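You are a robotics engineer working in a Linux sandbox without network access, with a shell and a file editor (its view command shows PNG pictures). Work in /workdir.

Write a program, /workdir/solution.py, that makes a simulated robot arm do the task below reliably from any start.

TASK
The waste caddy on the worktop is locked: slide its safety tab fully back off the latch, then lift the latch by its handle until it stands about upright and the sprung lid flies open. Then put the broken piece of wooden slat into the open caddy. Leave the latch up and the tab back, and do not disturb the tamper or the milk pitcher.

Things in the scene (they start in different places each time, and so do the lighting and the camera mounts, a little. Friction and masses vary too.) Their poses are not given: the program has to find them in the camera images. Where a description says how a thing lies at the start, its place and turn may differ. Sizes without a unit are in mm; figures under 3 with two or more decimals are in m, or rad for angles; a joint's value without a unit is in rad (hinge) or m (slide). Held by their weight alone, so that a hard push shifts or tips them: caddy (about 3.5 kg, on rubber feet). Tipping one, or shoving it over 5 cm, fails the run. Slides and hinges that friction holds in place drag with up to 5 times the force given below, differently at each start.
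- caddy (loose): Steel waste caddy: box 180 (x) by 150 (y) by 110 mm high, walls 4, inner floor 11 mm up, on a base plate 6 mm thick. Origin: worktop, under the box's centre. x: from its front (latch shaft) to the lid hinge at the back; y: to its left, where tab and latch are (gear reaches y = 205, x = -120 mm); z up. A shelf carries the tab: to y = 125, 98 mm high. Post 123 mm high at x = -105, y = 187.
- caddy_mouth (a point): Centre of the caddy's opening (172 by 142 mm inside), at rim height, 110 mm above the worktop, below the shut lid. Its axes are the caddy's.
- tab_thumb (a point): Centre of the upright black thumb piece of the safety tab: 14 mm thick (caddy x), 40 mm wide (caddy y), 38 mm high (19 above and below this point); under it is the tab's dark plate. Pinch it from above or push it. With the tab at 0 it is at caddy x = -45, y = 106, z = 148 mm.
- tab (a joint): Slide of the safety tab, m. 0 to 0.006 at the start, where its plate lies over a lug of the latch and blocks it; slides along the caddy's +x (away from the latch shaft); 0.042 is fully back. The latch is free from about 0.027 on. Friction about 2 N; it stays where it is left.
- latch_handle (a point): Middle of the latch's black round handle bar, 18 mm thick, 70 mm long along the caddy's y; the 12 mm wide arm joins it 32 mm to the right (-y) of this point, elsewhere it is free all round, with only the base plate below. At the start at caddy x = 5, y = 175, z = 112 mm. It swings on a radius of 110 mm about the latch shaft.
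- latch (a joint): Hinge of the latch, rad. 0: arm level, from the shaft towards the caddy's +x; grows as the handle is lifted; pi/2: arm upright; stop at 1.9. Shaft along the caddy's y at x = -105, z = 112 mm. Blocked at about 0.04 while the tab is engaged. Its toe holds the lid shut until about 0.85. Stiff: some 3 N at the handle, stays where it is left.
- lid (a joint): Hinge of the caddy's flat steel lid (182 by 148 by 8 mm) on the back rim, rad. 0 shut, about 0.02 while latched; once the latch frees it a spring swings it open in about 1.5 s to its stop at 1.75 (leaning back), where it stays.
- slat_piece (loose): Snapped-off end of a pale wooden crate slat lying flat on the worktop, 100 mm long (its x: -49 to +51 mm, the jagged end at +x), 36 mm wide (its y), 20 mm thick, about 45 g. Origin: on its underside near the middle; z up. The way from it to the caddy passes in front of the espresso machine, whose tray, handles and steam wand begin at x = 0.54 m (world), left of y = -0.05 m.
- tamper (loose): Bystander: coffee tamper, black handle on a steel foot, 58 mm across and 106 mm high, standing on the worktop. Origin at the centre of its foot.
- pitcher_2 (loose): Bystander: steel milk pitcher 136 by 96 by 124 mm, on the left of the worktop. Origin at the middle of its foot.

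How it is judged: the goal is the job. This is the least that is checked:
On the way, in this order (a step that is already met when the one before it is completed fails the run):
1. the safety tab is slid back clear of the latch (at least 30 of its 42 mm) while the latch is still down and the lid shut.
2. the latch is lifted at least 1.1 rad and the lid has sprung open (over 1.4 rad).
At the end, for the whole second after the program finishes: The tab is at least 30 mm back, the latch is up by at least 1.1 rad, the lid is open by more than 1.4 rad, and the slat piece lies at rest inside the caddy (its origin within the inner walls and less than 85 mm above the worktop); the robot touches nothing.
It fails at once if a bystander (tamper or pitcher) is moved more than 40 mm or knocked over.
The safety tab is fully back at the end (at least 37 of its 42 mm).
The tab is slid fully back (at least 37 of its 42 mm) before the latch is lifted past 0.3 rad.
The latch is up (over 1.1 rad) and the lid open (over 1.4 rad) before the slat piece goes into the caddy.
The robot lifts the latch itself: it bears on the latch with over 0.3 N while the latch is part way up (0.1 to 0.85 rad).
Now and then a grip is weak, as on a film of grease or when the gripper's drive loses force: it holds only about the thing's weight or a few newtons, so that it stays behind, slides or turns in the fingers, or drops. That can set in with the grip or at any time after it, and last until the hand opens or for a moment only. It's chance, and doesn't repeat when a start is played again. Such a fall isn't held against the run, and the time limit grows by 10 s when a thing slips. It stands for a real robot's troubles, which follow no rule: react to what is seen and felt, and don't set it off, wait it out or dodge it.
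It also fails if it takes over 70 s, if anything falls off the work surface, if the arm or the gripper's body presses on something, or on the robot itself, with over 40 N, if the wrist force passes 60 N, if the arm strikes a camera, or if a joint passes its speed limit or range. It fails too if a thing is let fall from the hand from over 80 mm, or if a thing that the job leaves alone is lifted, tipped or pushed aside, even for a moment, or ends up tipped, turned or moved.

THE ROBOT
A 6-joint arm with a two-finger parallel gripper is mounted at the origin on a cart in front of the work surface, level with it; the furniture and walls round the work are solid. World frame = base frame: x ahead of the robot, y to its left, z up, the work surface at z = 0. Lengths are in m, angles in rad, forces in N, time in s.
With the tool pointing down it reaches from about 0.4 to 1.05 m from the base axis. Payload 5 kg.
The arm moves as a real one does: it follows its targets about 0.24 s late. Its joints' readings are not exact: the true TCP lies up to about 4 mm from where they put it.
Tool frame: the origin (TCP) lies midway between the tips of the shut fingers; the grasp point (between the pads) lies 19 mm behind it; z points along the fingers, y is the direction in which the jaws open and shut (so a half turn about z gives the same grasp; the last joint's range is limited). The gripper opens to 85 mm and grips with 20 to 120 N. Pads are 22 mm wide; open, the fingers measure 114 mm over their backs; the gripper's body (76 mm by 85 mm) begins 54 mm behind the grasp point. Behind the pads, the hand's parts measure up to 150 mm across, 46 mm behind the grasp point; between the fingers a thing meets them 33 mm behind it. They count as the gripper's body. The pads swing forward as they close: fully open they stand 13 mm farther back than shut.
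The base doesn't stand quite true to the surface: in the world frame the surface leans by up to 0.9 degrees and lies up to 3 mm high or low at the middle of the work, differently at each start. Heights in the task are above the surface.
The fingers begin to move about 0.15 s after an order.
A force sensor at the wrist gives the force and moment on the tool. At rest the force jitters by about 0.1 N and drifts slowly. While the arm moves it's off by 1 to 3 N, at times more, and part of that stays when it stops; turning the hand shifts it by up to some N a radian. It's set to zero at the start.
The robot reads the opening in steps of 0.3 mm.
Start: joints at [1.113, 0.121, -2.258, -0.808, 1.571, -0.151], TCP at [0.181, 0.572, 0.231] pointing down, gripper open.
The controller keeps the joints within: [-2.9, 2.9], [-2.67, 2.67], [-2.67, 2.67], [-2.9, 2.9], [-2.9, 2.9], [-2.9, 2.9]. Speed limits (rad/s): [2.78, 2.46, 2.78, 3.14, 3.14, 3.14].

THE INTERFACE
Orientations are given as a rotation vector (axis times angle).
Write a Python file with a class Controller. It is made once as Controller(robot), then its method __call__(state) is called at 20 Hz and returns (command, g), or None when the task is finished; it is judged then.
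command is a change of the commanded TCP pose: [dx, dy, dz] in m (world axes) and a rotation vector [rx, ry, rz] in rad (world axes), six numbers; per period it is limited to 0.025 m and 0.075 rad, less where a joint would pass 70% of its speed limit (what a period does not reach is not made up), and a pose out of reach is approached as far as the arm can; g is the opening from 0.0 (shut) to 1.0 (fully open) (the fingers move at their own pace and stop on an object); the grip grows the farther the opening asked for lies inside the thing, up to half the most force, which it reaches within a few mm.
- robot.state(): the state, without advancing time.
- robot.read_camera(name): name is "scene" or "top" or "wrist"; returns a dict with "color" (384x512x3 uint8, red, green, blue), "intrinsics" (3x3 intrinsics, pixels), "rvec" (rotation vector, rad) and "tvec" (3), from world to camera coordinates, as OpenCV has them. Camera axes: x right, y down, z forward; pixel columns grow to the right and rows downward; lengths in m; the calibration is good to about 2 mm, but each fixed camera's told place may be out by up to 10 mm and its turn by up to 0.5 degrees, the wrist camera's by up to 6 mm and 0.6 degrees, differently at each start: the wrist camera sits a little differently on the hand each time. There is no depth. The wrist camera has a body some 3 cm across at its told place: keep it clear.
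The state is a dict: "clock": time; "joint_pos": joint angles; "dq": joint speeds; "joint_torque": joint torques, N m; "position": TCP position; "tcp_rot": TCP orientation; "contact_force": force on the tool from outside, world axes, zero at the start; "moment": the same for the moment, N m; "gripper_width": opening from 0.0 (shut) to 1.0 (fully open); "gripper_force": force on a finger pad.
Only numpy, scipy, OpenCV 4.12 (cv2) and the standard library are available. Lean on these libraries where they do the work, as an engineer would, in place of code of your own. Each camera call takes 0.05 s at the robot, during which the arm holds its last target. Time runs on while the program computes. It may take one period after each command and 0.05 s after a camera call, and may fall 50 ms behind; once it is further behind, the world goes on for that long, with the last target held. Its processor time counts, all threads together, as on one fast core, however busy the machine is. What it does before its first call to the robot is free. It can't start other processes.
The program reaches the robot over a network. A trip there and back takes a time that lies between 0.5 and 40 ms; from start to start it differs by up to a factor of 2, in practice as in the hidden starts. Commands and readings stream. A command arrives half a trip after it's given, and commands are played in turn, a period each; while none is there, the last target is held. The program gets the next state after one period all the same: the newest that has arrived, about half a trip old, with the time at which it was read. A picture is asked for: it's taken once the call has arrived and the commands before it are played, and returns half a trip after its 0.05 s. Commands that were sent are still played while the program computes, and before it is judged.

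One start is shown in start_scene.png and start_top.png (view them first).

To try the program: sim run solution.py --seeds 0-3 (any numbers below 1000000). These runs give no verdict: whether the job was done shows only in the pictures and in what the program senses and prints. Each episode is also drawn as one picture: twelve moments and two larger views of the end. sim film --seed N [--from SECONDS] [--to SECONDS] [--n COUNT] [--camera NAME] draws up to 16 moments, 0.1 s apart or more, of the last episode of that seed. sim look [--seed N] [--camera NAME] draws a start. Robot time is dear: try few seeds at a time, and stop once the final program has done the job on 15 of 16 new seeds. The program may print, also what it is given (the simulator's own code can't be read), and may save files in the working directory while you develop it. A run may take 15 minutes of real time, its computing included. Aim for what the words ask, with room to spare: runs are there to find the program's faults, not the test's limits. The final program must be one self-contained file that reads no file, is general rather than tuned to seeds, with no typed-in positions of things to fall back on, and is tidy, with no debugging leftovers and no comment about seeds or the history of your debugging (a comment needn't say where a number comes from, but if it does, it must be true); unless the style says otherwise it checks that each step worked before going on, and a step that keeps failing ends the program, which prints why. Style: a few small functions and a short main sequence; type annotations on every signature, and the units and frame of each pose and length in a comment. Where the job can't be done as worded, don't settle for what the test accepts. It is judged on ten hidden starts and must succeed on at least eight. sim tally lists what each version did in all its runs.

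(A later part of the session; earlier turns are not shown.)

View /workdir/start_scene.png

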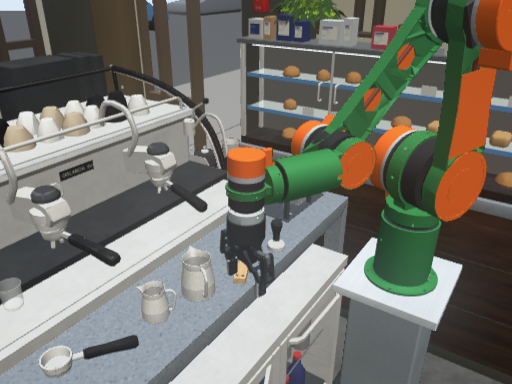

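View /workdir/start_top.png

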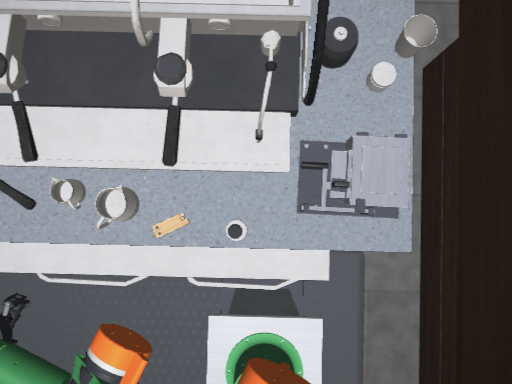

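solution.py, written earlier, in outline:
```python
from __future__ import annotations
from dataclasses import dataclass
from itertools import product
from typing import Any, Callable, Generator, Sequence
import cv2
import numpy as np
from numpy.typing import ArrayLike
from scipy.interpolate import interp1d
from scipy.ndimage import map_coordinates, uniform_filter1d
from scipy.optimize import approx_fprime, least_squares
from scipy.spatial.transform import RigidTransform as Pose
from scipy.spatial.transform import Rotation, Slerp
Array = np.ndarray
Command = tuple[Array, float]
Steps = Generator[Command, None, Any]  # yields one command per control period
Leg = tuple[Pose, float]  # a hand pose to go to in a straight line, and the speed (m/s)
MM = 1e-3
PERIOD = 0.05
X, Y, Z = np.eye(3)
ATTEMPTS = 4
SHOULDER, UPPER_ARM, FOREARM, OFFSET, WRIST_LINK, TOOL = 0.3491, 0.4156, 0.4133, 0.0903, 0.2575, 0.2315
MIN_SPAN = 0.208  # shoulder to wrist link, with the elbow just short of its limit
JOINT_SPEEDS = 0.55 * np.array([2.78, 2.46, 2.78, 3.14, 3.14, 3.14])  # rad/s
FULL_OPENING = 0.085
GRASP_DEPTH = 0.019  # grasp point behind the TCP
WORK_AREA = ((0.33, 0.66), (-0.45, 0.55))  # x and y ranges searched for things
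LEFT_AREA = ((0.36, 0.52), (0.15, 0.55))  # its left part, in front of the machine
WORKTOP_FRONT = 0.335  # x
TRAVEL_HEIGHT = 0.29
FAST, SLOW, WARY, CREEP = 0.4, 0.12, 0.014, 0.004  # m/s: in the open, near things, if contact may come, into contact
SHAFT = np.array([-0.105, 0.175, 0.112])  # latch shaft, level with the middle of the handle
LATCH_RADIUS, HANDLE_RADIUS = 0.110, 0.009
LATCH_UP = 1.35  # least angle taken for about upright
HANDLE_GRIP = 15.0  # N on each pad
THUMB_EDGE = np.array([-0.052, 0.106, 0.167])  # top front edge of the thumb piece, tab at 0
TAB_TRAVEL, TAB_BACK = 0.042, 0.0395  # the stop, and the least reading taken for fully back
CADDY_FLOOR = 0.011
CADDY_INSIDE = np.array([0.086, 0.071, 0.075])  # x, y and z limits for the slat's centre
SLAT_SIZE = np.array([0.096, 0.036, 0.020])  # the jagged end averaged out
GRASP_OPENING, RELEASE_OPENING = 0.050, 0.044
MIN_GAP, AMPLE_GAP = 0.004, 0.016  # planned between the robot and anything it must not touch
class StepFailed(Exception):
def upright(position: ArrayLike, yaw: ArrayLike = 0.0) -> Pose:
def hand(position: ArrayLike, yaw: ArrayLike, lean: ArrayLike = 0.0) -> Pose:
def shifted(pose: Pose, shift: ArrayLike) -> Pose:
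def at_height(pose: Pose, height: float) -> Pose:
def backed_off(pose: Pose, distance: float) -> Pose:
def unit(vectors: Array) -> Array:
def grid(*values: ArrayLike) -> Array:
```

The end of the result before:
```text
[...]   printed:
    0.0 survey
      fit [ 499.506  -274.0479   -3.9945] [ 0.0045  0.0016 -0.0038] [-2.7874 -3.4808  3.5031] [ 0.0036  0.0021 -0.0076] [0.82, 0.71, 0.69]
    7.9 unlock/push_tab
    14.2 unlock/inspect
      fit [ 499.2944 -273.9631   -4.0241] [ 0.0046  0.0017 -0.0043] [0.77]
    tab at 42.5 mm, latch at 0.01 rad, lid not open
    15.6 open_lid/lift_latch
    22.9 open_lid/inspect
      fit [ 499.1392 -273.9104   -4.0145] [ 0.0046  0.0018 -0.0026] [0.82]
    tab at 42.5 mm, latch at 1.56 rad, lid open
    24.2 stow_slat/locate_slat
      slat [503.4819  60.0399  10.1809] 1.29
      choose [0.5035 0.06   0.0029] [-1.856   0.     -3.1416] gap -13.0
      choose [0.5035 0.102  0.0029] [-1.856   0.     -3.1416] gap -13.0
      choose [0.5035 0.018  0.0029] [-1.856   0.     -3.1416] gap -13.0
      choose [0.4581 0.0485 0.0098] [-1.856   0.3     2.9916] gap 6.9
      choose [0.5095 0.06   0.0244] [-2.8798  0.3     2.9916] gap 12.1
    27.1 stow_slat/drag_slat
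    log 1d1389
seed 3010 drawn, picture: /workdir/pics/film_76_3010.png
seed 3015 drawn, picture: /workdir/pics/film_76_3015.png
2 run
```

```bash
cd /workdir && cat > showw.py <<'E'
import sys,pickle,numpy as np
from solution import *
np.set_printoptions(precision=1,suppress=True,linewidth=190,floatmode='fixed')
L=pickle.load(open(f'd/r_{sys.argv[1]}.pkl','rb'))
t0,t1,k=float(sys.argv[2]),float(sys.argv[3]),int(sys.argv[4])
for st,T,op,b,n in L['log'][::k]:
    if t0<=st['clock']<=t1:print('%.2f'%st['clock'],[l for _,l in n[2:4]],T[:3,3]*1e3,(st['position']-T[:3,3])*1e3,'F',st['contact_force']-b,'w %.1f gf %.1f'%(st['gripper_width']*85,st['gripper_force']),np.degrees(st['joint_pos']), np.degrees((Rotation.from_rotvec(st['tcp_rot'])*Rotation.from_matrix(T[:3,:3]).inv()).as_rotvec()))
E
python3 showw.py db5926 40.5 45 2;python3 showw.py db5926 43.6 45 1; echo; python3 showw.py 1d1389 30.5 37 2
```

View /workdir/pics/part_3_3015.png

View /workdir/pics/part_4_3010.png

```text
40.53 [739, 729] [440.0 275.9 290.0] [ 12.0 -22.5  -2.7] F [-0.1  0.2  0.0] w 49.8 gf 0.0 [  19.6  -12.0 -142.3  -46.9   89.2   65.2] [ 1.4 -6.4 -0.7]
40.63 [739, 729] [440.0 275.9 290.0] [11.8 -7.3 -3.5] F [-0.1  0.8 -0.3] w 49.8 gf 0.0 [  21.3  -10.6 -141.3  -47.2   89.0   66.8] [ 1.4 -6.3 -0.6]
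40.73 [739, 729] [440.0 275.9 290.0] [11.5  0.8 -3.9] F [0.0 0.3 0.0] w 49.8 gf 0.0 [  22.2   -9.8 -140.8  -47.3   88.9   67.7] [ 1.4 -6.3 -0.6]
40.83 [739, 729] [440.0 275.9 290.0] [11.4  3.6 -3.1] F [0.0 0.2 0.2] w 49.8 gf 0.0 [  22.5   -9.7 -140.7  -47.4   88.8   68.1] [ 1.4 -6.4 -0.7]
40.93 [739, 729] [440.0 275.9 290.0] [11.6  4.4 -2.1] F [0.2 0.0 0.2] w 49.8 gf 0.0 [  22.6   -9.7 -140.6  -47.4   88.8   68.4] [ 1.4 -6.5 -0.8]
41.03 [804, 774] [440.0 275.1 290.0] [11.9  5.7 -1.4] F [0.0 0.0 0.0] w 49.8 gf 0.0 [  22.6   -9.7 -140.5  -47.5   88.7   68.4] [ 1.4 -6.6 -0.4]
41.88 [804, 774] [440.3 271.2 290.0] [11.5 11.0 -2.0] F [-0.0  0.1  0.2] w 49.8 gf 0.0 [  22.8   -9.6 -140.4  -47.5   88.7   68.5] [ 1.3 -6.6  1.9]
41.98 [804, 774] [440.7 264.1 290.0] [11.1 17.9 -2.0] F [-0.1  0.1  0.1] w 49.8 gf 0.0 [  22.8   -9.6 -140.4  -47.5   88.7   68.8] [ 1.0 -6.6  5.5]
42.08 [804, 774] [441.2 254.0 290.0] [11.3 26.5 -1.6] F [-0.3  0.0  0.0] w 49.8 gf 0.0 [  22.7   -9.6 -140.5  -47.4   88.6   70.0] [ 0.6 -6.7 10.0]
42.18 [804, 774] [442.0 240.7 290.0] [11.1 35.2 -1.5] F [-0.1  0.7 -0.1] w 49.8 gf 0.0 [  22.3   -9.9 -140.6  -47.2   88.3   72.3] [ 0.0 -6.8 14.9]
42.28 [804, 774] [442.7 227.8 286.5] [10.7 40.4  1.8] F [-0.6  0.1 -0.2] w 49.8 gf 0.0 [  21.7  -10.5 -141.0  -46.8   87.9   76.0] [-0.7 -6.7 17.9]
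42.38 [804, 774] [443.3 218.1 274.2] [10.7 39.7 14.1] F [ 0.1  0.9 -0.3] w 49.8 gf 0.0 [  20.8  -11.3 -141.3  -46.3   87.3   81.0] [-1.3 -6.6 17.5]
42.48 [804, 774] [443.6 211.5 253.1] [11.6 34.7 35.0] F [1.2 0.8 0.6] w 49.8 gf 0.0 [  19.8  -11.9 -141.8  -46.0   86.8   86.6] [-1.9 -6.7 14.7]
42.58 [804, 774] [443.8 208.1 224.2] [12.9 27.5 59.8] F [ 0.1 -0.0  1.0] w 49.8 gf 0.0 [  18.9  -11.9 -142.6  -46.8   86.3   91.7] [-2.2 -6.8 10.6]
42.68 [804, 774] [443.9 207.5 188.8] [14.7 19.7 84.1] F [-0.1  1.0  0.2] w 49.8 gf 0.0 [  18.1  -10.5 -143.8  -49.6   85.9   95.8] [-2.4 -7.1  6.0]
42.78 [804, 774] [443.9 207.5 154.5] [16.4 14.1 97.8] F [-0.6  0.2  0.5] w 49.8 gf 0.0 [  17.5   -7.1 -145.3  -54.4   85.6   98.6] [-2.5 -7.3  2.6]
42.88 [804, 774] [443.9 207.5 126.2] [17.7 11.1 97.2] F [-0.4  1.3  0.7] w 49.8 gf 0.0 [  17.2   -1.5 -146.7  -61.4   85.5  100.2] [-2.6 -7.2  0.8]
42.98 [804, 774] [443.9 207.5 103.4] [17.3  9.5 84.9] F [-0.9  0.4  0.5] w 49.8 gf 0.0 [  17.1    5.8 -147.8  -69.3   85.4  101.0] [-2.7 -6.8 -0.1]
43.08 [804, 774] [443.9 207.5  85.5] [15.5  8.3 67.5] F [ 0.1  1.1 -1.4] w 49.8 gf 0.0 [  17.1   13.6 -148.4  -77.0   85.4  101.3] [-2.9 -6.2 -0.5]
43.18 [804, 774] [443.9 207.5  71.7] [13.2  7.3 50.8] F [-0.8  1.1  0.4] w 49.8 gf 0.0 [  17.0   20.6 -148.4  -83.5   85.3  101.5] [-3.1 -5.7 -0.7]
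43.28 [804, 774] [443.9 207.5  59.7] [10.7  6.4 38.8] F [-0.5  0.7 -0.3] w 49.8 gf 0.0 [  17.0   26.4 -148.2  -88.9   85.3  101.6] [-3.2 -5.4 -0.7]
43.38 [804, 774] [443.9 207.5  47.7] [10.2  6.2 33.4] F [-1.6  0.8 -0.8] w 49.8 gf 0.0 [  17.0   31.0 -147.8  -93.0   85.3  101.6] [-3.2 -5.4 -0.8]
43.48 [804, 774] [443.9 207.5  36.7] [10.8  6.4 31.2] F [-0.8  0.9  0.4] w 49.8 gf 0.0 [  17.0   34.6 -147.2  -96.3   85.3  101.6] [-3.1 -5.6 -0.8]
43.58 [804, 774] [443.9 207.5  28.4] [11.5  6.6 28.0] F [-1.1  0.9  0.1] w 49.8 gf 0.0 [  17.0   37.8 -146.7  -99.1   85.3  101.6] [-3.1 -5.8 -0.8]
43.68 [804, 774] [443.9 207.5  22.8] [11.7  6.7 22.2] F [-0.1  1.4  0.0] w 49.8 gf 0.0 [  17.0   40.7 -146.0 -101.4   85.3  101.6] [-3.0 -5.9 -0.8]
43.78 [804, 774] [443.9 207.5  19.8] [11.2  6.6 14.5] F [-0.8  0.9  0.3] w 49.8 gf 0.0 [  17.0   43.2 -145.4 -103.3   85.3  101.6] [-3.1 -5.8 -0.8]
43.88 [804, 775] [443.9 207.5  19.3] [10.8  6.4  6.6] F [-0.8  0.7 -0.2] w 49.8 gf 0.0 [  17.0   45.1 -145.0 -104.7   85.3  101.6] [-3.1 -5.8 -0.8]
43.98 [804, 775] [443.9 207.5  19.3] [10.7  6.4  1.4] F [-0.4  0.6 -0.5] w 49.8 gf 0.0 [  17.0   46.4 -144.6 -105.6   85.3  101.6] [-3.1 -5.8 -0.8]
44.08 [804, 775] [443.9 207.5  19.3] [11.2  6.4 -0.5] F [-0.7  1.0 -0.1] w 49.8 gf 0.0 [  17.0   46.9 -144.4 -106.1   85.3  101.6] [-3.0 -5.9 -0.8]
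44.18 [804, 775] [443.9 207.5  19.3] [12.1  6.5 -0.3] F [-0.6  0.9  0.1] w 49.8 gf 0.0 [  17.0   47.1 -144.4 -106.3   85.3  101.6] [-3.0 -6.0 -0.8]
44.28 [804, 775] [443.9 207.5  19.3] [12.6  6.7  0.2] F [-0.6  0.8  0.1] w 49.8 gf 0.0 [  17.0   47.1 -144.3 -106.4   85.3  101.6] [-3.0 -6.2 -0.8]
44.38 [804, 776] [443.9 207.5  19.1] [12.6  6.7  0.1] F [-0.1  0.2 -0.1] w 49.8 gf 0.0 [  17.0   47.2 -144.3 -106.5   85.3  101.6] [-3.0 -6.2 -0.8]
44.48 [804, 776] [443.9 207.5  18.5] [12.2  6.5 -0.3] F [ 0.2  0.0 -0.1] w 49.8 gf 0.0 [  17.0   47.3 -144.3 -106.5   85.3  101.6] [-3.0 -6.1 -0.8]
44.58 [804, 776] [459.4 215.8  17.5] [-3.6 -1.9  0.2] F [0.6 0.7 4.2] w 49.8 gf 2.1 [  17.0   47.4 -144.3 -106.6   85.3  101.6] [-3.0 -6.0 -0.8]
44.68 [807, 554] [459.4 215.8  17.5] [-3.3 -1.8 -0.1] F [-6.1 -1.4 17.0] w 50.2 gf 8.6 [  17.0   47.5 -144.2 -106.6   85.3  101.6] [-3.0 -6.1 -0.8]
43.63 [804, 774] [443.9 207.5  25.2] [11.6  6.7 25.4] F [-0.7  0.6 -0.7] w 49.8 gf 0.0 [  17.0   39.3 -146.3 -100.3   85.3  101.6] [-3.1 -5.9 -0.8]
43.68 [804, 774] [443.9 207.5  22.8] [11.7  6.7 22.2] F [-0.1  1.4  0.0] w 49.8 gf 0.0 [  17.0   40.7 -146.0 -101.4   85.3  101.6] [-3.0 -5.9 -0.8]
43.73 [804, 774] [443.9 207.5  20.9] [11.5  6.6 18.5] F [-0.6  1.1  0.0] w 49.8 gf 0.0 [  17.0   42.0 -145.7 -102.4   85.3  101.6] [-3.1 -5.9 -0.8]
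43.78 [804, 774] [443.9 207.5  19.8] [11.2  6.6 14.5] F [-0.8  0.9  0.3] w 49.8 gf 0.0 [  17.0   43.2 -145.4 -103.3   85.3  101.6] [-3.1 -5.8 -0.8]
43.83 [804, 774] [443.9 207.5  19.3] [11.0  6.5 10.4] F [-0.5  1.2 -0.4] w 49.8 gf 0.0 [  17.0   44.3 -145.2 -104.0   85.3  101.6] [-3.1 -5.8 -0.8]
43.88 [804, 775] [443.9 207.5  19.3] [10.8  6.4  6.6] F [-0.8  0.7 -0.2] w 49.8 gf 0.0 [  17.0   45.1 -145.0 -104.7   85.3  101.6] [-3.1 -5.8 -0.8]
43.93 [804, 775] [443.9 207.5  19.3] [10.7  6.4  3.5] F [-1.1  0.8  0.1] w 49.8 gf 0.0 [  17.0   45.9 -144.8 -105.2   85.3  101.6] [-3.1 -5.8 -0.8]
43.98 [804, 775] [443.9 207.5  19.3] [10.7  6.4  1.4] F [-0.4  0.6 -0.5] w 49.8 gf 0.0 [  17.0   46.4 -144.6 -105.6   85.3  101.6] [-3.1 -5.8 -0.8]
44.03 [804, 775] [443.9 207.5  19.3] [10.9  6.3  0.1] F [-0.6  1.1 -0.6] w 49.8 gf 0.0 [  17.0   46.7 -144.5 -105.9   85.3  101.6] [-3.1 -5.8 -0.8]
44.08 [804, 775] [443.9 207.5  19.3] [11.2  6.4 -0.5] F [-0.7  1.0 -0.1] w 49.8 gf 0.0 [  17.0   46.9 -144.4 -106.1   85.3  101.6] [-3.0 -5.9 -0.8]
44.13 [804, 775] [443.9 207.5  19.3] [11.6  6.5 -0.5] F [-0.7  0.9 -0.2] w 49.8 gf 0.0 [  17.0   47.0 -144.4 -106.2   85.3  101.6] [-3.0 -6.0 -0.8]
44.18 [804, 775] [443.9 207.5  19.3] [12.1  6.5 -0.3] F [-0.6  0.9  0.1] w 49.8 gf 0.0 [  17.0   47.1 -144.4 -106.3   85.3  101.6] [-3.0 -6.0 -0.8]
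44.23 [804, 775] [443.9 207.5  19.3] [12.4  6.6  0.1] F [-0.7  0.7  0.1] w 49.8 gf 0.0 [  17.0   47.1 -144.4 -106.4   85.3  101.6] [-3.0 -6.1 -0.8]
44.28 [804, 775] [443.9 207.5  19.3] [12.6  6.7  0.2] F [-0.6  0.8  0.1] w 49.8 gf 0.0 [  17.0   47.1 -144.3 -106.4   85.3  101.6] [-3.0 -6.2 -0.8]
44.33 [804, 776] [443.9 207.5  19.2] [12.7  6.7  0.2] F [0.0 0.0 0.0] w 49.8 gf 0.0 [  17.0   47.1 -144.3 -106.5   85.3  101.6] [-3.0 -6.2 -0.8]
44.38 [804, 776] [443.9 207.5  19.1] [12.6  6.7  0.1] F [-0.1  0.2 -0.1] w 49.8 gf 0.0 [  17.0   47.2 -144.3 -106.5   85.3  101.6] [-3.0 -6.2 -0.8]
44.43 [804, 776] [443.9 207.5  18.8] [12.5  6.6 -0.1] F [ 0.1 -0.0 -0.2] w 49.8 gf 0.0 [  17.0   47.2 -144.3 -106.5   85.3  101.6] [-3.0 -6.1 -0.8]
44.48 [804, 776] [443.9 207.5  18.5] [12.2  6.5 -0.3] F [ 0.2  0.0 -0.1] w 49.8 gf 0.0 [  17.0   47.3 -144.3 -106.5   85.3  101.6] [-3.0 -6.1 -0.8]
44.53 [804, 776] [443.9 207.5  18.1] [12.1  6.5 -0.3] F [0.7 0.2 0.7] w 49.8 gf 0.3 [  17.0   47.4 -144.3 -106.5   85.3  101.6] [-3.0 -6.0 -0.8]
44.58 [804, 776] [459.4 215.8  17.5] [-3.6 -1.9  0.2] F [0.6 0.7 4.2] w 49.8 gf 2.1 [  17.0   47.4 -144.3 -106.6   85.3  101.6] [-3.0 -6.0 -0.8]
44.63 [807, 554] [459.4 215.8  17.5] [-3.5 -1.9  0.1] F [-0.0  0.7  7.7] w 50.2 gf 3.8 [  17.0   47.5 -144.3 -106.6   85.3  101.6] [-3.0 -6.1 -0.8]
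44.68 [807, 554] [459.4 215.8  17.5] [-3.3 -1.8 -0.1] F [-6.1 -1.4 17.0] w 50.2 gf 8.6 [  17.0   47.5 -144.2 -106.6   85.3  101.6] [-3.0 -6.1 -0.8]
44.73 [807, 554] [459.4 215.8  17.5] [-2.1 -1.4 -0.6] F [-16.3  -5.1  53.4] w 50.2 gf 27.4 [  17.0   47.5 -144.0 -106.4   85.3  101.6] [-3.0 -6.0 -0.8]

30.57 [755, 570] [509.5  60.0  46.3] [-1.5  0.6 30.8] F [ 0.1  2.5 -0.1] w 0.0 gf 0.0 [ -10.3   43.5 -149.4 -113.8  105.0  155.0] [ 0.1  1.0 -0.0]
30.67 [755, 570] [509.5  60.0  37.9] [-0.7  0.5 29.1] F [-0.0  2.6 -0.2] w 0.0 gf 0.0 [ -10.3   46.8 -148.6 -116.8  105.0  155.0] [ 0.1  0.6 -0.0]
30.77 [755, 570] [509.5  60.0  32.1] [-0.2  0.4 24.3] F [ 0.1  2.3 -0.1] w 0.0 gf 0.0 [ -10.3   49.7 -147.7 -119.1  105.0  155.0] [ 0.0  0.3 -0.0]
30.87 [755, 570] [509.5  60.0  29.0] [-0.4  0.4 17.1] F [ 0.2  2.4 -0.1] w 0.0 gf 0.0 [ -10.3   52.3 -146.9 -120.9  105.0  155.0] [ 0.0  0.3 -0.0]
30.97 [756, 558] [509.5  60.0  28.4] [-0.9  0.5  9.3] F [ 0.6  2.9 -0.6] w 0.0 gf 0.0 [ -10.3   54.3 -146.3 -122.2  105.0  155.0] [ 0.0  0.4 -0.0]
31.07 [756, 558] [509.5  60.0  28.4] [-0.9  0.6  4.0] F [ 0.1  2.1 -0.7] w 0.0 gf 0.0 [ -10.3   55.5 -145.8 -123.0  105.0  155.0] [ 0.0  0.3 -0.0]
31.17 [756, 558] [509.5  60.0  28.4] [-0.4  0.5  2.1] F [ 0.2  2.2 -0.4] w 0.0 gf 0.0 [ -10.3   56.1 -145.6 -123.4  105.0  155.0] [ 0.0  0.2 -0.0]
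31.27 [756, 558] [509.5  60.0  28.4] [0.4 0.3 2.3] F [ 0.1  2.5 -0.1] w 0.0 gf 0.0 [ -10.3   56.2 -145.5 -123.7  105.0  155.0] [-0.0  0.0 -0.0]
31.37 [757, 570] [509.5  60.0  28.4] [1.0 0.2 2.8] F [0.0 0.0 0.0] w 0.0 gf 0.0 [ -10.3   56.3 -145.4 -123.8  105.0  155.0] [-0.0 -0.1 -0.0]
31.47 [757, 570] [509.5  60.0  28.3] [1.0 0.2 2.6] F [ 0.0 -0.0 -0.3] w 0.0 gf 0.0 [ -10.3   56.3 -145.4 -123.8  105.0  155.0] [-0.0 -0.1 -0.0]
31.57 [757, 570] [509.5  60.0  28.1] [0.7 0.3 1.9] F [ 0.0 -0.0 -0.1] w 0.0 gf 0.0 [ -10.3   56.4 -145.4 -123.8  105.0  155.0] [-0.0 -0.0 -0.0]
31.67 [757, 570] [509.5  60.0  27.8] [0.3 0.3 1.5] F [-0.1 -0.0  0.1] w 0.0 gf 0.0 [ -10.3   56.5 -145.4 -123.8  105.0  155.0] [-0.0  0.0 -0.0]
31.77 [757, 570] [509.5  60.0  27.4] [0.2 0.4 1.5] F [-0.1  0.0  0.1] w 0.0 gf 0.0 [ -10.3   56.6 -145.3 -123.9  105.0  155.0] [-0.0  0.1 -0.0]
31.87 [757, 570] [509.5  60.0  27.0] [0.3 0.3 1.7] F [-0.0  0.1  0.1] w 0.0 gf 0.0 [ -10.3   56.7 -145.3 -123.9  105.0  155.0] [-0.0  0.1  0.0]
31.97 [757, 570] [509.5  60.0  26.6] [0.3 0.3 1.8] F [-0.1 -0.0  0.0] w 0.0 gf 0.0 [ -10.3   56.7 -145.3 -123.9  105.0  155.0] [-0.0  0.0  0.0]
32.07 [757, 570] [509.5  60.0  26.2] [0.2 0.4 1.8] F [-0.0 -0.1  0.1] w 0.0 gf 0.0 [ -10.3   56.8 -145.3 -124.0  105.0  155.0] [-0.0  0.1  0.0]
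32.17 [757, 570] [509.5  60.0  25.8] [0.2 0.4 1.7] F [-0.0 -0.1  0.1] w 0.0 gf 0.0 [ -10.3   56.9 -145.2 -124.0  105.0  155.0] [-0.0  0.1  0.0]
32.27 [757, 570] [509.5  60.0  25.4] [0.2 0.4 1.6] F [-0.0  0.0  0.0] w 0.0 gf 0.0 [ -10.3   57.0 -145.2 -124.1  105.0  155.0] [-0.0  0.1  0.0]
32.37 [757, 570] [509.5  60.0  25.0] [0.2 0.4 1.7] F [-0.0 -0.3  0.1] w 0.0 gf 0.0 [ -10.3   57.1 -145.1 -124.1  105.0  155.0] [-0.0  0.1  0.0]
32.47 [757, 570] [509.5  60.0  24.6] [0.2 0.4 1.7] F [ 0.0 -0.3 -0.1] w 0.0 gf 0.0 [ -10.3   57.2 -145.1 -124.2  105.0  155.0] [-0.0  0.1  0.0]
32.57 [757, 570] [509.5  60.0  24.2] [0.2 0.4 1.7] F [-0.0 -0.3 -0.1] w 0.0 gf 0.0 [ -10.3   57.3 -145.1 -124.2  105.0  155.0] [-0.0  0.1  0.0]
32.67 [757, 570] [509.5  60.0  23.8] [0.2 0.4 1.7] F [-0.1 -0.2  0.1] w 0.0 gf 0.0 [ -10.3   57.4 -145.0 -124.3  105.0  155.0] [-0.0  0.1  0.0]
32.77 [757, 570] [509.5  60.0  23.4] [0.2 0.4 1.7] F [-0.1 -0.1  0.1] w 0.0 gf 0.0 [ -10.3   57.4 -145.0 -124.4  105.0  155.0] [-0.0  0.1  0.0]
32.87 [757, 570] [509.5  60.0  23.0] [0.2 0.4 1.7] F [-0.0 -0.2 -0.1] w 0.0 gf 0.0 [ -10.3   57.5 -145.0 -124.4  105.0  155.0] [-0.0  0.1  0.0]
32.97 [757, 570] [509.5  60.0  22.6] [0.2 0.3 1.7] F [-0.0 -0.1  0.1] w 0.0 gf 0.0 [ -10.3   57.6 -144.9 -124.5  105.0  155.0] [-0.0  0.1  0.0]
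33.07 [757, 570] [509.5  60.0  22.2] [0.2 0.4 1.7] F [ 0.0 -0.1  0.1] w 0.0 gf 0.0 [ -10.3   57.7 -144.9 -124.5  105.0  155.0] [-0.0  0.1  0.0]
33.17 [757, 570] [509.5  60.0  21.8] [0.2 0.4 1.7] F [-0.2 -0.0  0.2] w 0.0 gf 0.0 [ -10.3   57.8 -144.8 -124.6  105.0  155.0] [-0.0  0.1  0.0]
33.27 [757, 570] [509.5  60.0  21.4] [0.2 0.4 1.7] F [-0.1 -0.1 -0.0] w 0.0 gf 0.0 [ -10.3   57.9 -144.8 -124.6  105.0  155.0] [-0.0  0.1  0.0]
33.37 [757, 570] [509.5  60.0  21.0] [0.2 0.4 1.7] F [-0.1 -0.0  0.2] w 0.0 gf 0.0 [ -10.3   58.0 -144.8 -124.7  105.0  155.0] [-0.0  0.1  0.0]
33.47 [757, 570] [509.5  60.0  20.6] [0.2 0.4 1.7] F [-0.1  0.0 -0.1] w 0.0 gf 0.0 [ -10.3   58.1 -144.7 -124.7  105.0  155.0] [-0.0  0.1  0.0]
33.57 [757, 570] [509.5  60.0  20.2] [0.2 0.4 1.7] F [-0.0 -0.0  0.1] w 0.0 gf 0.0 [ -10.3   58.2 -144.7 -124.8  105.0  155.0] [-0.0  0.1  0.0]
33.67 [757, 570] [509.5  60.0  19.8] [0.2 0.4 1.7] F [-0.0 -0.1 -0.1] w 0.0 gf 0.0 [ -10.3   58.2 -144.7 -124.8  105.0  155.0] [-0.0  0.1  0.0]
33.77 [757, 570] [509.5  60.0  19.4] [0.2 0.4 1.7] F [-0.0 -0.1  1.3] w -0.0 gf 0.7 [ -10.3   58.3 -144.6 -124.9  105.0  155.0] [-0.0  0.1  0.0]
33.87 [760, 550] [509.3  60.0  19.3] [0.5 0.4 1.6] F [-1.2 -0.4  4.7] w -0.0 gf 2.3 [ -10.3   58.4 -144.6 -124.9  105.1  155.0] [-0.0  0.0  0.0]
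33.97 [760, 550] [508.7  60.0  19.2] [1.1 0.4 1.4] F [-2.8 -1.2  9.3] w -0.0 gf 4.6 [ -10.3   58.5 -144.6 -125.0  105.1  155.0] [-0.0  0.0  0.0]
34.07 [760, 550] [507.7  60.0  19.2] [2.1 0.4 1.4] F [-3.4 -1.4 12.1] w -0.0 gf 5.9 [ -10.3   58.6 -144.5 -125.1  105.1  155.0] [-0.0 -0.0  0.0]
34.17 [760, 550] [506.4  60.0  19.2] [3.4 0.3 1.4] F [-2.5 -1.0 11.6] w -0.0 gf 5.7 [ -10.3   58.6 -144.5 -125.2  105.1  155.0] [-0.0 -0.1  0.0]
34.27 [760, 550] [504.7  60.0  19.1] [5.1 0.3 1.5] F [-2.0  0.4  9.6] w -0.0 gf 4.7 [ -10.3   58.7 -144.5 -125.3  105.1  155.0] [-0.0 -0.1  0.0]
34.37 [760, 550] [502.7  60.0  19.1] [6.8 0.2 1.7] F [2.1 1.1 7.2] w -0.0 gf 3.5 [ -10.3   58.8 -144.6 -125.5  105.1  154.9] [-0.0 -0.2  0.0]
34.47 [760, 550] [500.4  60.0  18.9] [8.0 0.2 1.8] F [2.2 0.1 6.7] w -0.0 gf 3.4 [ -10.4   58.9 -144.7 -125.8  105.1  154.9] [-0.0 -0.2  0.0]
34.57 [760, 550] [497.8  60.0  18.9] [8.8 0.1 1.9] F [2.5 0.3 7.5] w -0.0 gf 3.8 [ -10.4   59.1 -144.9 -126.2  105.1  154.9] [-0.0 -0.2  0.0]
34.67 [760, 550] [495.0  60.0  18.8] [9.6 0.1 1.9] F [2.4 0.3 8.6] w -0.0 gf 4.2 [ -10.5   59.3 -145.1 -126.6  105.1  154.8] [-0.0 -0.2  0.0]
34.77 [760, 550] [491.9  60.0  18.7] [10.4  0.1  1.9] F [2.7 0.2 9.3] w -0.0 gf 4.7 [ -10.5   59.6 -145.4 -127.1  105.1  154.8] [-0.0 -0.2  0.0]
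34.87 [760, 550] [488.8  60.0  18.7] [11.1  0.1  1.9] F [ 3.5  0.3 10.5] w -0.0 gf 5.1 [ -10.6   59.8 -145.7 -127.7  105.2  154.7] [-0.0 -0.3  0.0]
34.97 [760, 550] [485.4  60.0  18.7] [11.6  0.2  1.9] F [ 3.3  0.1 10.9] w -0.0 gf 5.6 [ -10.6   60.2 -146.0 -128.3  105.2  154.6] [-0.0 -0.3  0.0]
35.07 [760, 550] [482.0  60.0  18.7] [12.0  0.1  1.9] F [ 3.5  0.0 11.7] w -0.0 gf 5.9 [ -10.7   60.5 -146.3 -128.9  105.2  154.5] [-0.0 -0.3  0.0]
35.17 [760, 550] [478.6  60.0  18.7] [12.3  0.2  1.9] F [ 3.8  0.3 12.6] w -0.0 gf 6.2 [ -10.8   60.9 -146.6 -129.6  105.2  154.5] [-0.0 -0.3  0.0]
35.27 [760, 550] [475.2  60.0  18.7] [12.4  0.2  1.9] F [ 3.7  0.4 13.0] w -0.0 gf 6.5 [ -10.9   61.2 -147.0 -130.3  105.2  154.4] [-0.0 -0.3  0.0]
35.37 [760, 550] [471.9  60.0  18.7] [12.4  0.2  1.8] F [ 4.0 -0.1 13.6] w -0.0 gf 6.7 [ -11.0   61.6 -147.4 -131.1  105.3  154.3] [-0.0 -0.3  0.0]
35.47 [760, 550] [468.6  60.0  18.7] [12.3  0.2  1.8] F [ 4.0  0.3 13.7] w -0.0 gf 6.9 [ -11.1   62.1 -147.7 -131.9  105.3  154.2] [-0.0 -0.3  0.0]
35.57 [760, 550] [465.5  60.0  18.8] [12.0  0.2  1.8] F [ 4.3  0.2 14.2] w -0.0 gf 7.0 [ -11.1   62.5 -148.1 -132.6  105.3  154.1] [-0.0 -0.3  0.0]
35.67 [760, 550] [462.5  60.0  18.8] [11.6  0.2  1.7] F [ 4.2  0.4 13.8] w -0.0 gf 7.1 [ -11.2   62.9 -148.4 -133.4  105.3  154.0] [-0.0 -0.3  0.0]
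35.77 [760, 550] [459.8  60.0  18.9] [11.1  0.2  1.7] F [ 4.0  0.5 14.1] w -0.0 gf 7.2 [ -11.3   63.4 -148.8 -134.2  105.3  153.9] [-0.0 -0.3  0.0]
35.87 [760, 550] [457.4  60.0  18.9] [10.4  0.2  1.6] F [ 4.1  0.6 14.3] w -0.0 gf 7.2 [ -11.4   63.8 -149.1 -134.9  105.4  153.8] [-0.0 -0.3  0.0]
35.97 [760, 550] [455.2  60.0  19.0] [9.7 0.2 1.6] F [ 4.1  0.6 14.2] w -0.0 gf 7.3 [ -11.5   64.2 -149.4 -135.6  105.4  153.8] [-0.0 -0.3  0.0]
36.07 [760, 550] [453.4  60.0  19.0] [8.8 0.2 1.5] F [ 4.1  0.4 14.1] w -0.0 gf 7.3 [ -11.6   64.6 -149.7 -136.2  105.4  153.7] [-0.0 -0.3  0.0]
36.17 [760, 550] [451.8  60.0  19.1] [7.9 0.2 1.5] F [ 4.2  0.6 14.7] w -0.0 gf 7.3 [ -11.6   65.0 -149.9 -136.8  105.4  153.6] [-0.0 -0.3  0.0]
36.27 [760, 550] [450.7  60.0  19.1] [6.9 0.2 1.5] F [ 4.2  0.6 14.7] w -0.0 gf 7.2 [ -11.7   65.3 -150.1 -137.3  105.4  153.5] [-0.0 -0.3  0.0]
36.37 [760, 550] [449.9  60.0  19.2] [5.9 0.2 1.4] F [ 4.2  0.6 14.5] w -0.0 gf 7.2 [ -11.8   65.6 -150.3 -137.8  105.4  153.5] [-0.0 -0.3  0.0]
36.47 [760, 550] [449.5  60.0  19.2] [4.7 0.2 1.3] F [ 3.9  0.5 14.5] w -0.0 gf 7.1 [ -11.8   65.8 -150.5 -138.1  105.4  153.4] [-0.0 -0.3  0.0]
36.57 [761, 570] [449.5  60.0  19.2] [3.7 0.2 1.3] F [ 5.6  0.8 14.7] w -0.0 gf 6.8 [ -11.8   66.0 -150.6 -138.4  105.4  153.4] [-0.0 -0.5  0.0]
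36.67 [761, 570] [449.5  60.0  19.3] [2.9 0.2 1.3] F [ 5.4  0.6 14.6] w -0.0 gf 6.6 [ -11.9   66.1 -150.7 -138.6  105.4  153.4] [ -3.1 -14.8   0.0]
```

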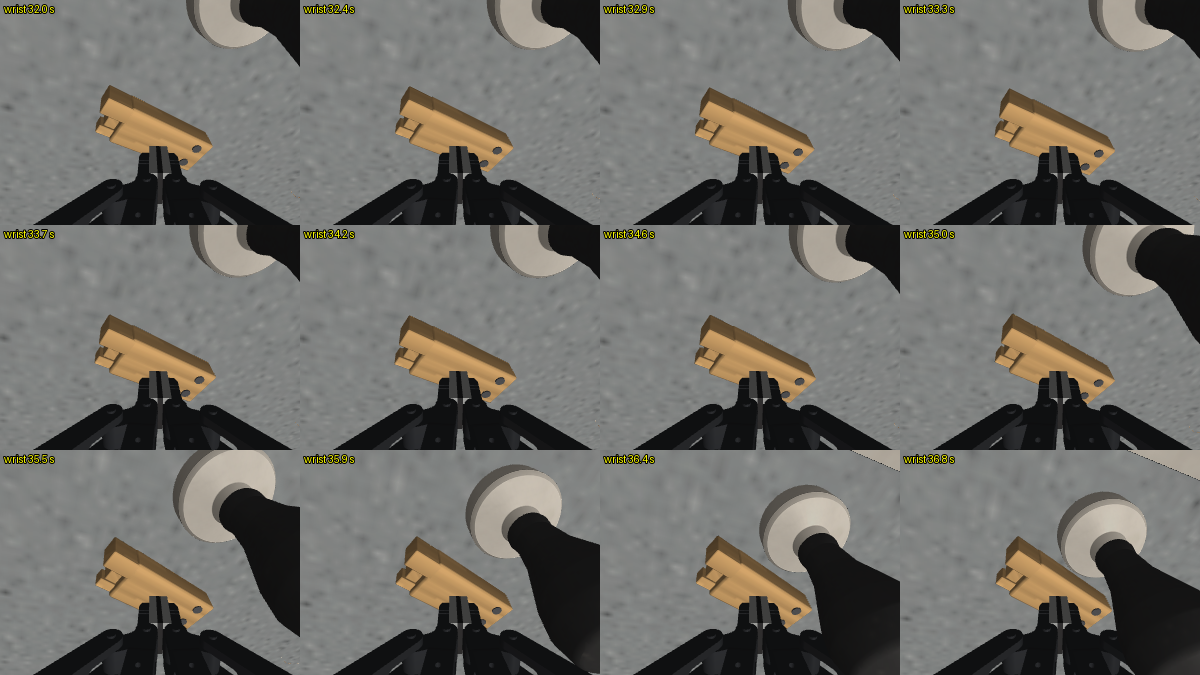

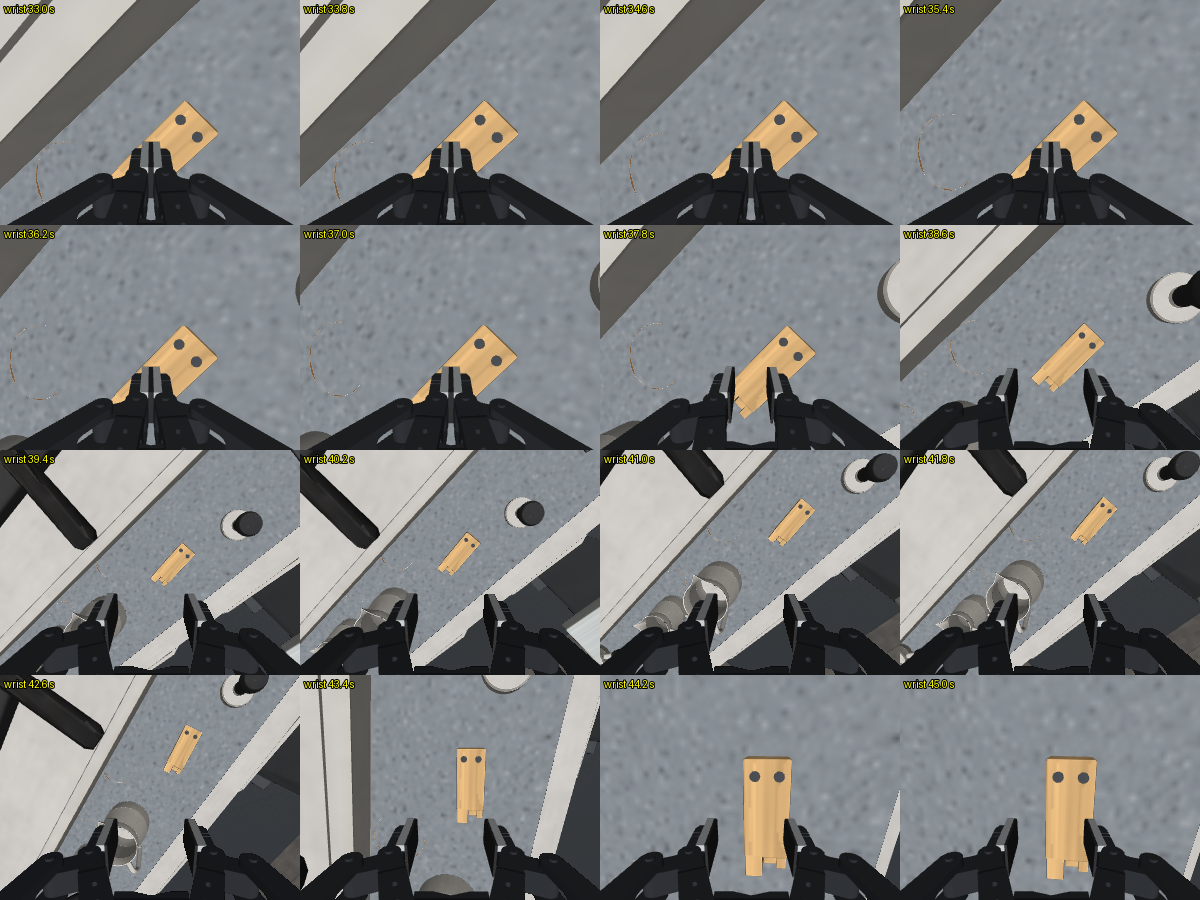

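```bash
cd /workdir && cp solution.py v_3000.py; cat mc.py; tail -15 mc4.txt; nproc; python3 - <<'E'
import pickle,glob,numpy as np
np.set_printoptions(precision=3,suppress=True)
for f in sorted(glob.glob('d/r_*.pkl')):
    L=pickle.load(open(f,'rb'))
    if L.get('choose'):
        c=L['choose'][0];print(f,'caddy',c[0][:2,3],'tamper',c[1][:2,3],'pitcher',c[2][:2,3],'grasp',c[4][:3,3],'yaw %.2f'%np.arctan2(c[4][1,0],c[4][0,0]),'gap %.1f'%(c[5]*1e3))
E
```

```text
import sys,numpy as np,pickle
from solution import *
np.set_printoptions(precision=3,suppress=True,linewidth=170)
rng=np.random.default_rng(int(sys.argv[1]));G=[];nd=0
for i in range(90):
    while 1:
        s=np.array([rng.uniform(.39,.52),rng.uniform(.05,.31),.01]);t=np.array([rng.uniform(.38,.47),rng.uniform(0,.14),0])
        if np.linalg.norm((s-t)[:2])>.088:break
    sc=Scene(upright((rng.uniform(.465,.57),rng.uniform(-.32,-.255),0),rng.uniform(-.2,.22)),upright(t),upright((.452,.41,0)),Pose.identity())
    sl=upright(s,rng.uniform(-1.57,1.57));g,gap=plan_grasp(sl,sc)
    if gap<MIN_GAP:
        nd+=1;pulls=[.06*Y,-.06*Y]+[-.06*X]*bool(s[0]>.455);pull=max(pulls,key=lambda p:plan_grasp(shifted(sl,.7*p),sc)[1]);dg=plan_drag(sl,pull,sc)[1]
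        sl=shifted(sl,pull);g,gap=plan_grasp(sl,sc)
        if min(dg,gap)<MIN_GAP:print('DRAG',s,t,sl.rotation.as_rotvec()[2],pull,dg,gap)
    p,pg=plan_placing(within_reach(g).inv()*sl,sc);G.append(pg)
    if pg<.005:print('PLACE',sc.caddy.translation,sc.caddy.rotation.as_rotvec()[2],(sl.inv()*within_reach(g)).rotation.as_euler('ZYX'),(sl.inv()*g).translation,pg)
print('drags',nd,np.percentile(G,[0,5,50]))
DRAG [0.496 0.062 0.01 ] [0.399 0.052 0.   ] 1.4648024263422013 [-0.06 -0.   -0.  ] 0.0026414263419477016 -0.0011823468995678004
drags 10 [0.006 0.008 0.014]
4
d/r_045a43.pkl caddy [ 0.517 -0.3  ] tamper [0.394 0.004] pitcher [0.455 0.404] grasp [0.456 0.155 0.002] yaw -1.69 gap 14.8
d/r_07ef6f.pkl caddy [ 0.532 -0.318] tamper [0.392 0.061] pitcher [0.456 0.404] grasp [0.393 0.212 0.006] yaw -1.15 gap 41.2
d/r_1d1389.pkl caddy [ 0.499 -0.274] tamper [0.394 0.076] pitcher [0.458 0.405] grasp [0.503 0.06  0.003] yaw -1.86 gap -13.0
d/r_361535.pkl caddy [ 0.505 -0.274] tamper [0.402 0.068] pitcher [0.454 0.405] grasp [0.464 0.134 0.005] yaw -0.91 gap 18.2
d/r_3a95f1.pkl caddy [ 0.485 -0.277] tamper [0.438 0.038] pitcher [0.455 0.403] grasp [0.415 0.247 0.001] yaw -2.18 gap 62.2
d/r_423a84.pkl caddy [ 0.503 -0.309] tamper [ 0.484 -0.035] pitcher [0.455 0.402] grasp [0.421 0.085 0.005] yaw -1.87 gap 35.9
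d/r_4de632.pkl caddy [ 0.545 -0.291] tamper [0.408 0.013] pitcher [0.454 0.406] grasp [0.502 0.111 0.004] yaw -1.76 gap -13.0
d/r_5075ed.pkl caddy [ 0.54  -0.306] tamper [0.376 0.04 ] pitcher [0.458 0.404] grasp [0.466 0.3   0.009] yaw 2.80 gap 14.6
d/r_61ba90.pkl caddy [ 0.567 -0.29 ] tamper [0.378 0.061] pitcher [0.455 0.404] grasp [ 0.431  0.225 -0.001] yaw -1.64 gap 39.8
d/r_669afd.pkl caddy [ 0.545 -0.307] tamper [0.376 0.066] pitcher [0.457 0.402] grasp [0.41  0.208 0.003] yaw -2.35 gap 53.5
d/r_861bfd.pkl caddy [ 0.498 -0.302] tamper [0.407 0.08 ] pitcher [0.455 0.404] grasp [0.436 0.218 0.008] yaw 0.06 gap 26.2
d/r_8bd716.pkl caddy [ 0.514 -0.28 ] tamper [0.41  0.049] pitcher [0.455 0.402] grasp [0.482 0.155 0.008] yaw 1.22 gap 15.4
d/r_8c9b58.pkl caddy [ 0.516 -0.287] tamper [0.37  0.032] pitcher [0.455 0.405] grasp [0.483 0.271 0.006] yaw 2.98 gap 16.4
d/r_92e9fd.pkl caddy [ 0.491 -0.288] tamper [0.427 0.085] pitcher [0.455 0.406] grasp [0.405 0.288 0.003] yaw -1.37 gap 36.9
d/r_ad8eac.pkl caddy [ 0.548 -0.32 ] tamper [0.423 0.089] pitcher [0.457 0.405] grasp [0.514 0.208 0.002] yaw -1.33 gap -14.2
d/r_af9760.pkl caddy [ 0.514 -0.285] tamper [0.406 0.022] pitcher [0.457 0.402] grasp [0.52  0.271 0.006] yaw -1.70 gap -13.0
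d/r_b9c23f.pkl caddy [ 0.486 -0.284] tamper [0.422 0.023] pitcher [0.455 0.404] grasp [0.413 0.142 0.003] yaw -2.14 gap 41.4
d/r_c4bb28.pkl caddy [ 0.508 -0.309] tamper [0.426 0.06 ] pitcher [0.456 0.404] grasp [0.493 0.135 0.005] yaw -0.66 gap 14.9
d/r_c9965f.pkl caddy [ 0.471 -0.261] tamper [0.417 0.065] pitcher [0.453 0.402] grasp [0.482 0.273 0.004] yaw 0.26 gap 26.2
d/r_db5926.pkl caddy [ 0.522 -0.299] tamper [0.423 0.061] pitcher [0.456 0.403] grasp [ 0.503  0.208 -0.001] yaw -1.48 gap -13.0
d/r_ee960a.pkl caddy [ 0.487 -0.279] tamper [0.453 0.   ] pitcher [0.456 0.404] grasp [0.436 0.117 0.007] yaw -0.38 gap 18.8
d/r_eeea3a.pkl caddy [ 0.56 -0.29] tamper [ 0.479 -0.034] pitcher [0.455 0.406] grasp [0.479 0.049 0.009] yaw 0.15 gap 10.1
d/r_fd6f6e.pkl caddy [ 0.498 -0.284] tamper [0.389 0.017] pitcher [0.452 0.403] grasp [0.448 0.117 0.004] yaw -2.54 gap 31.2
```

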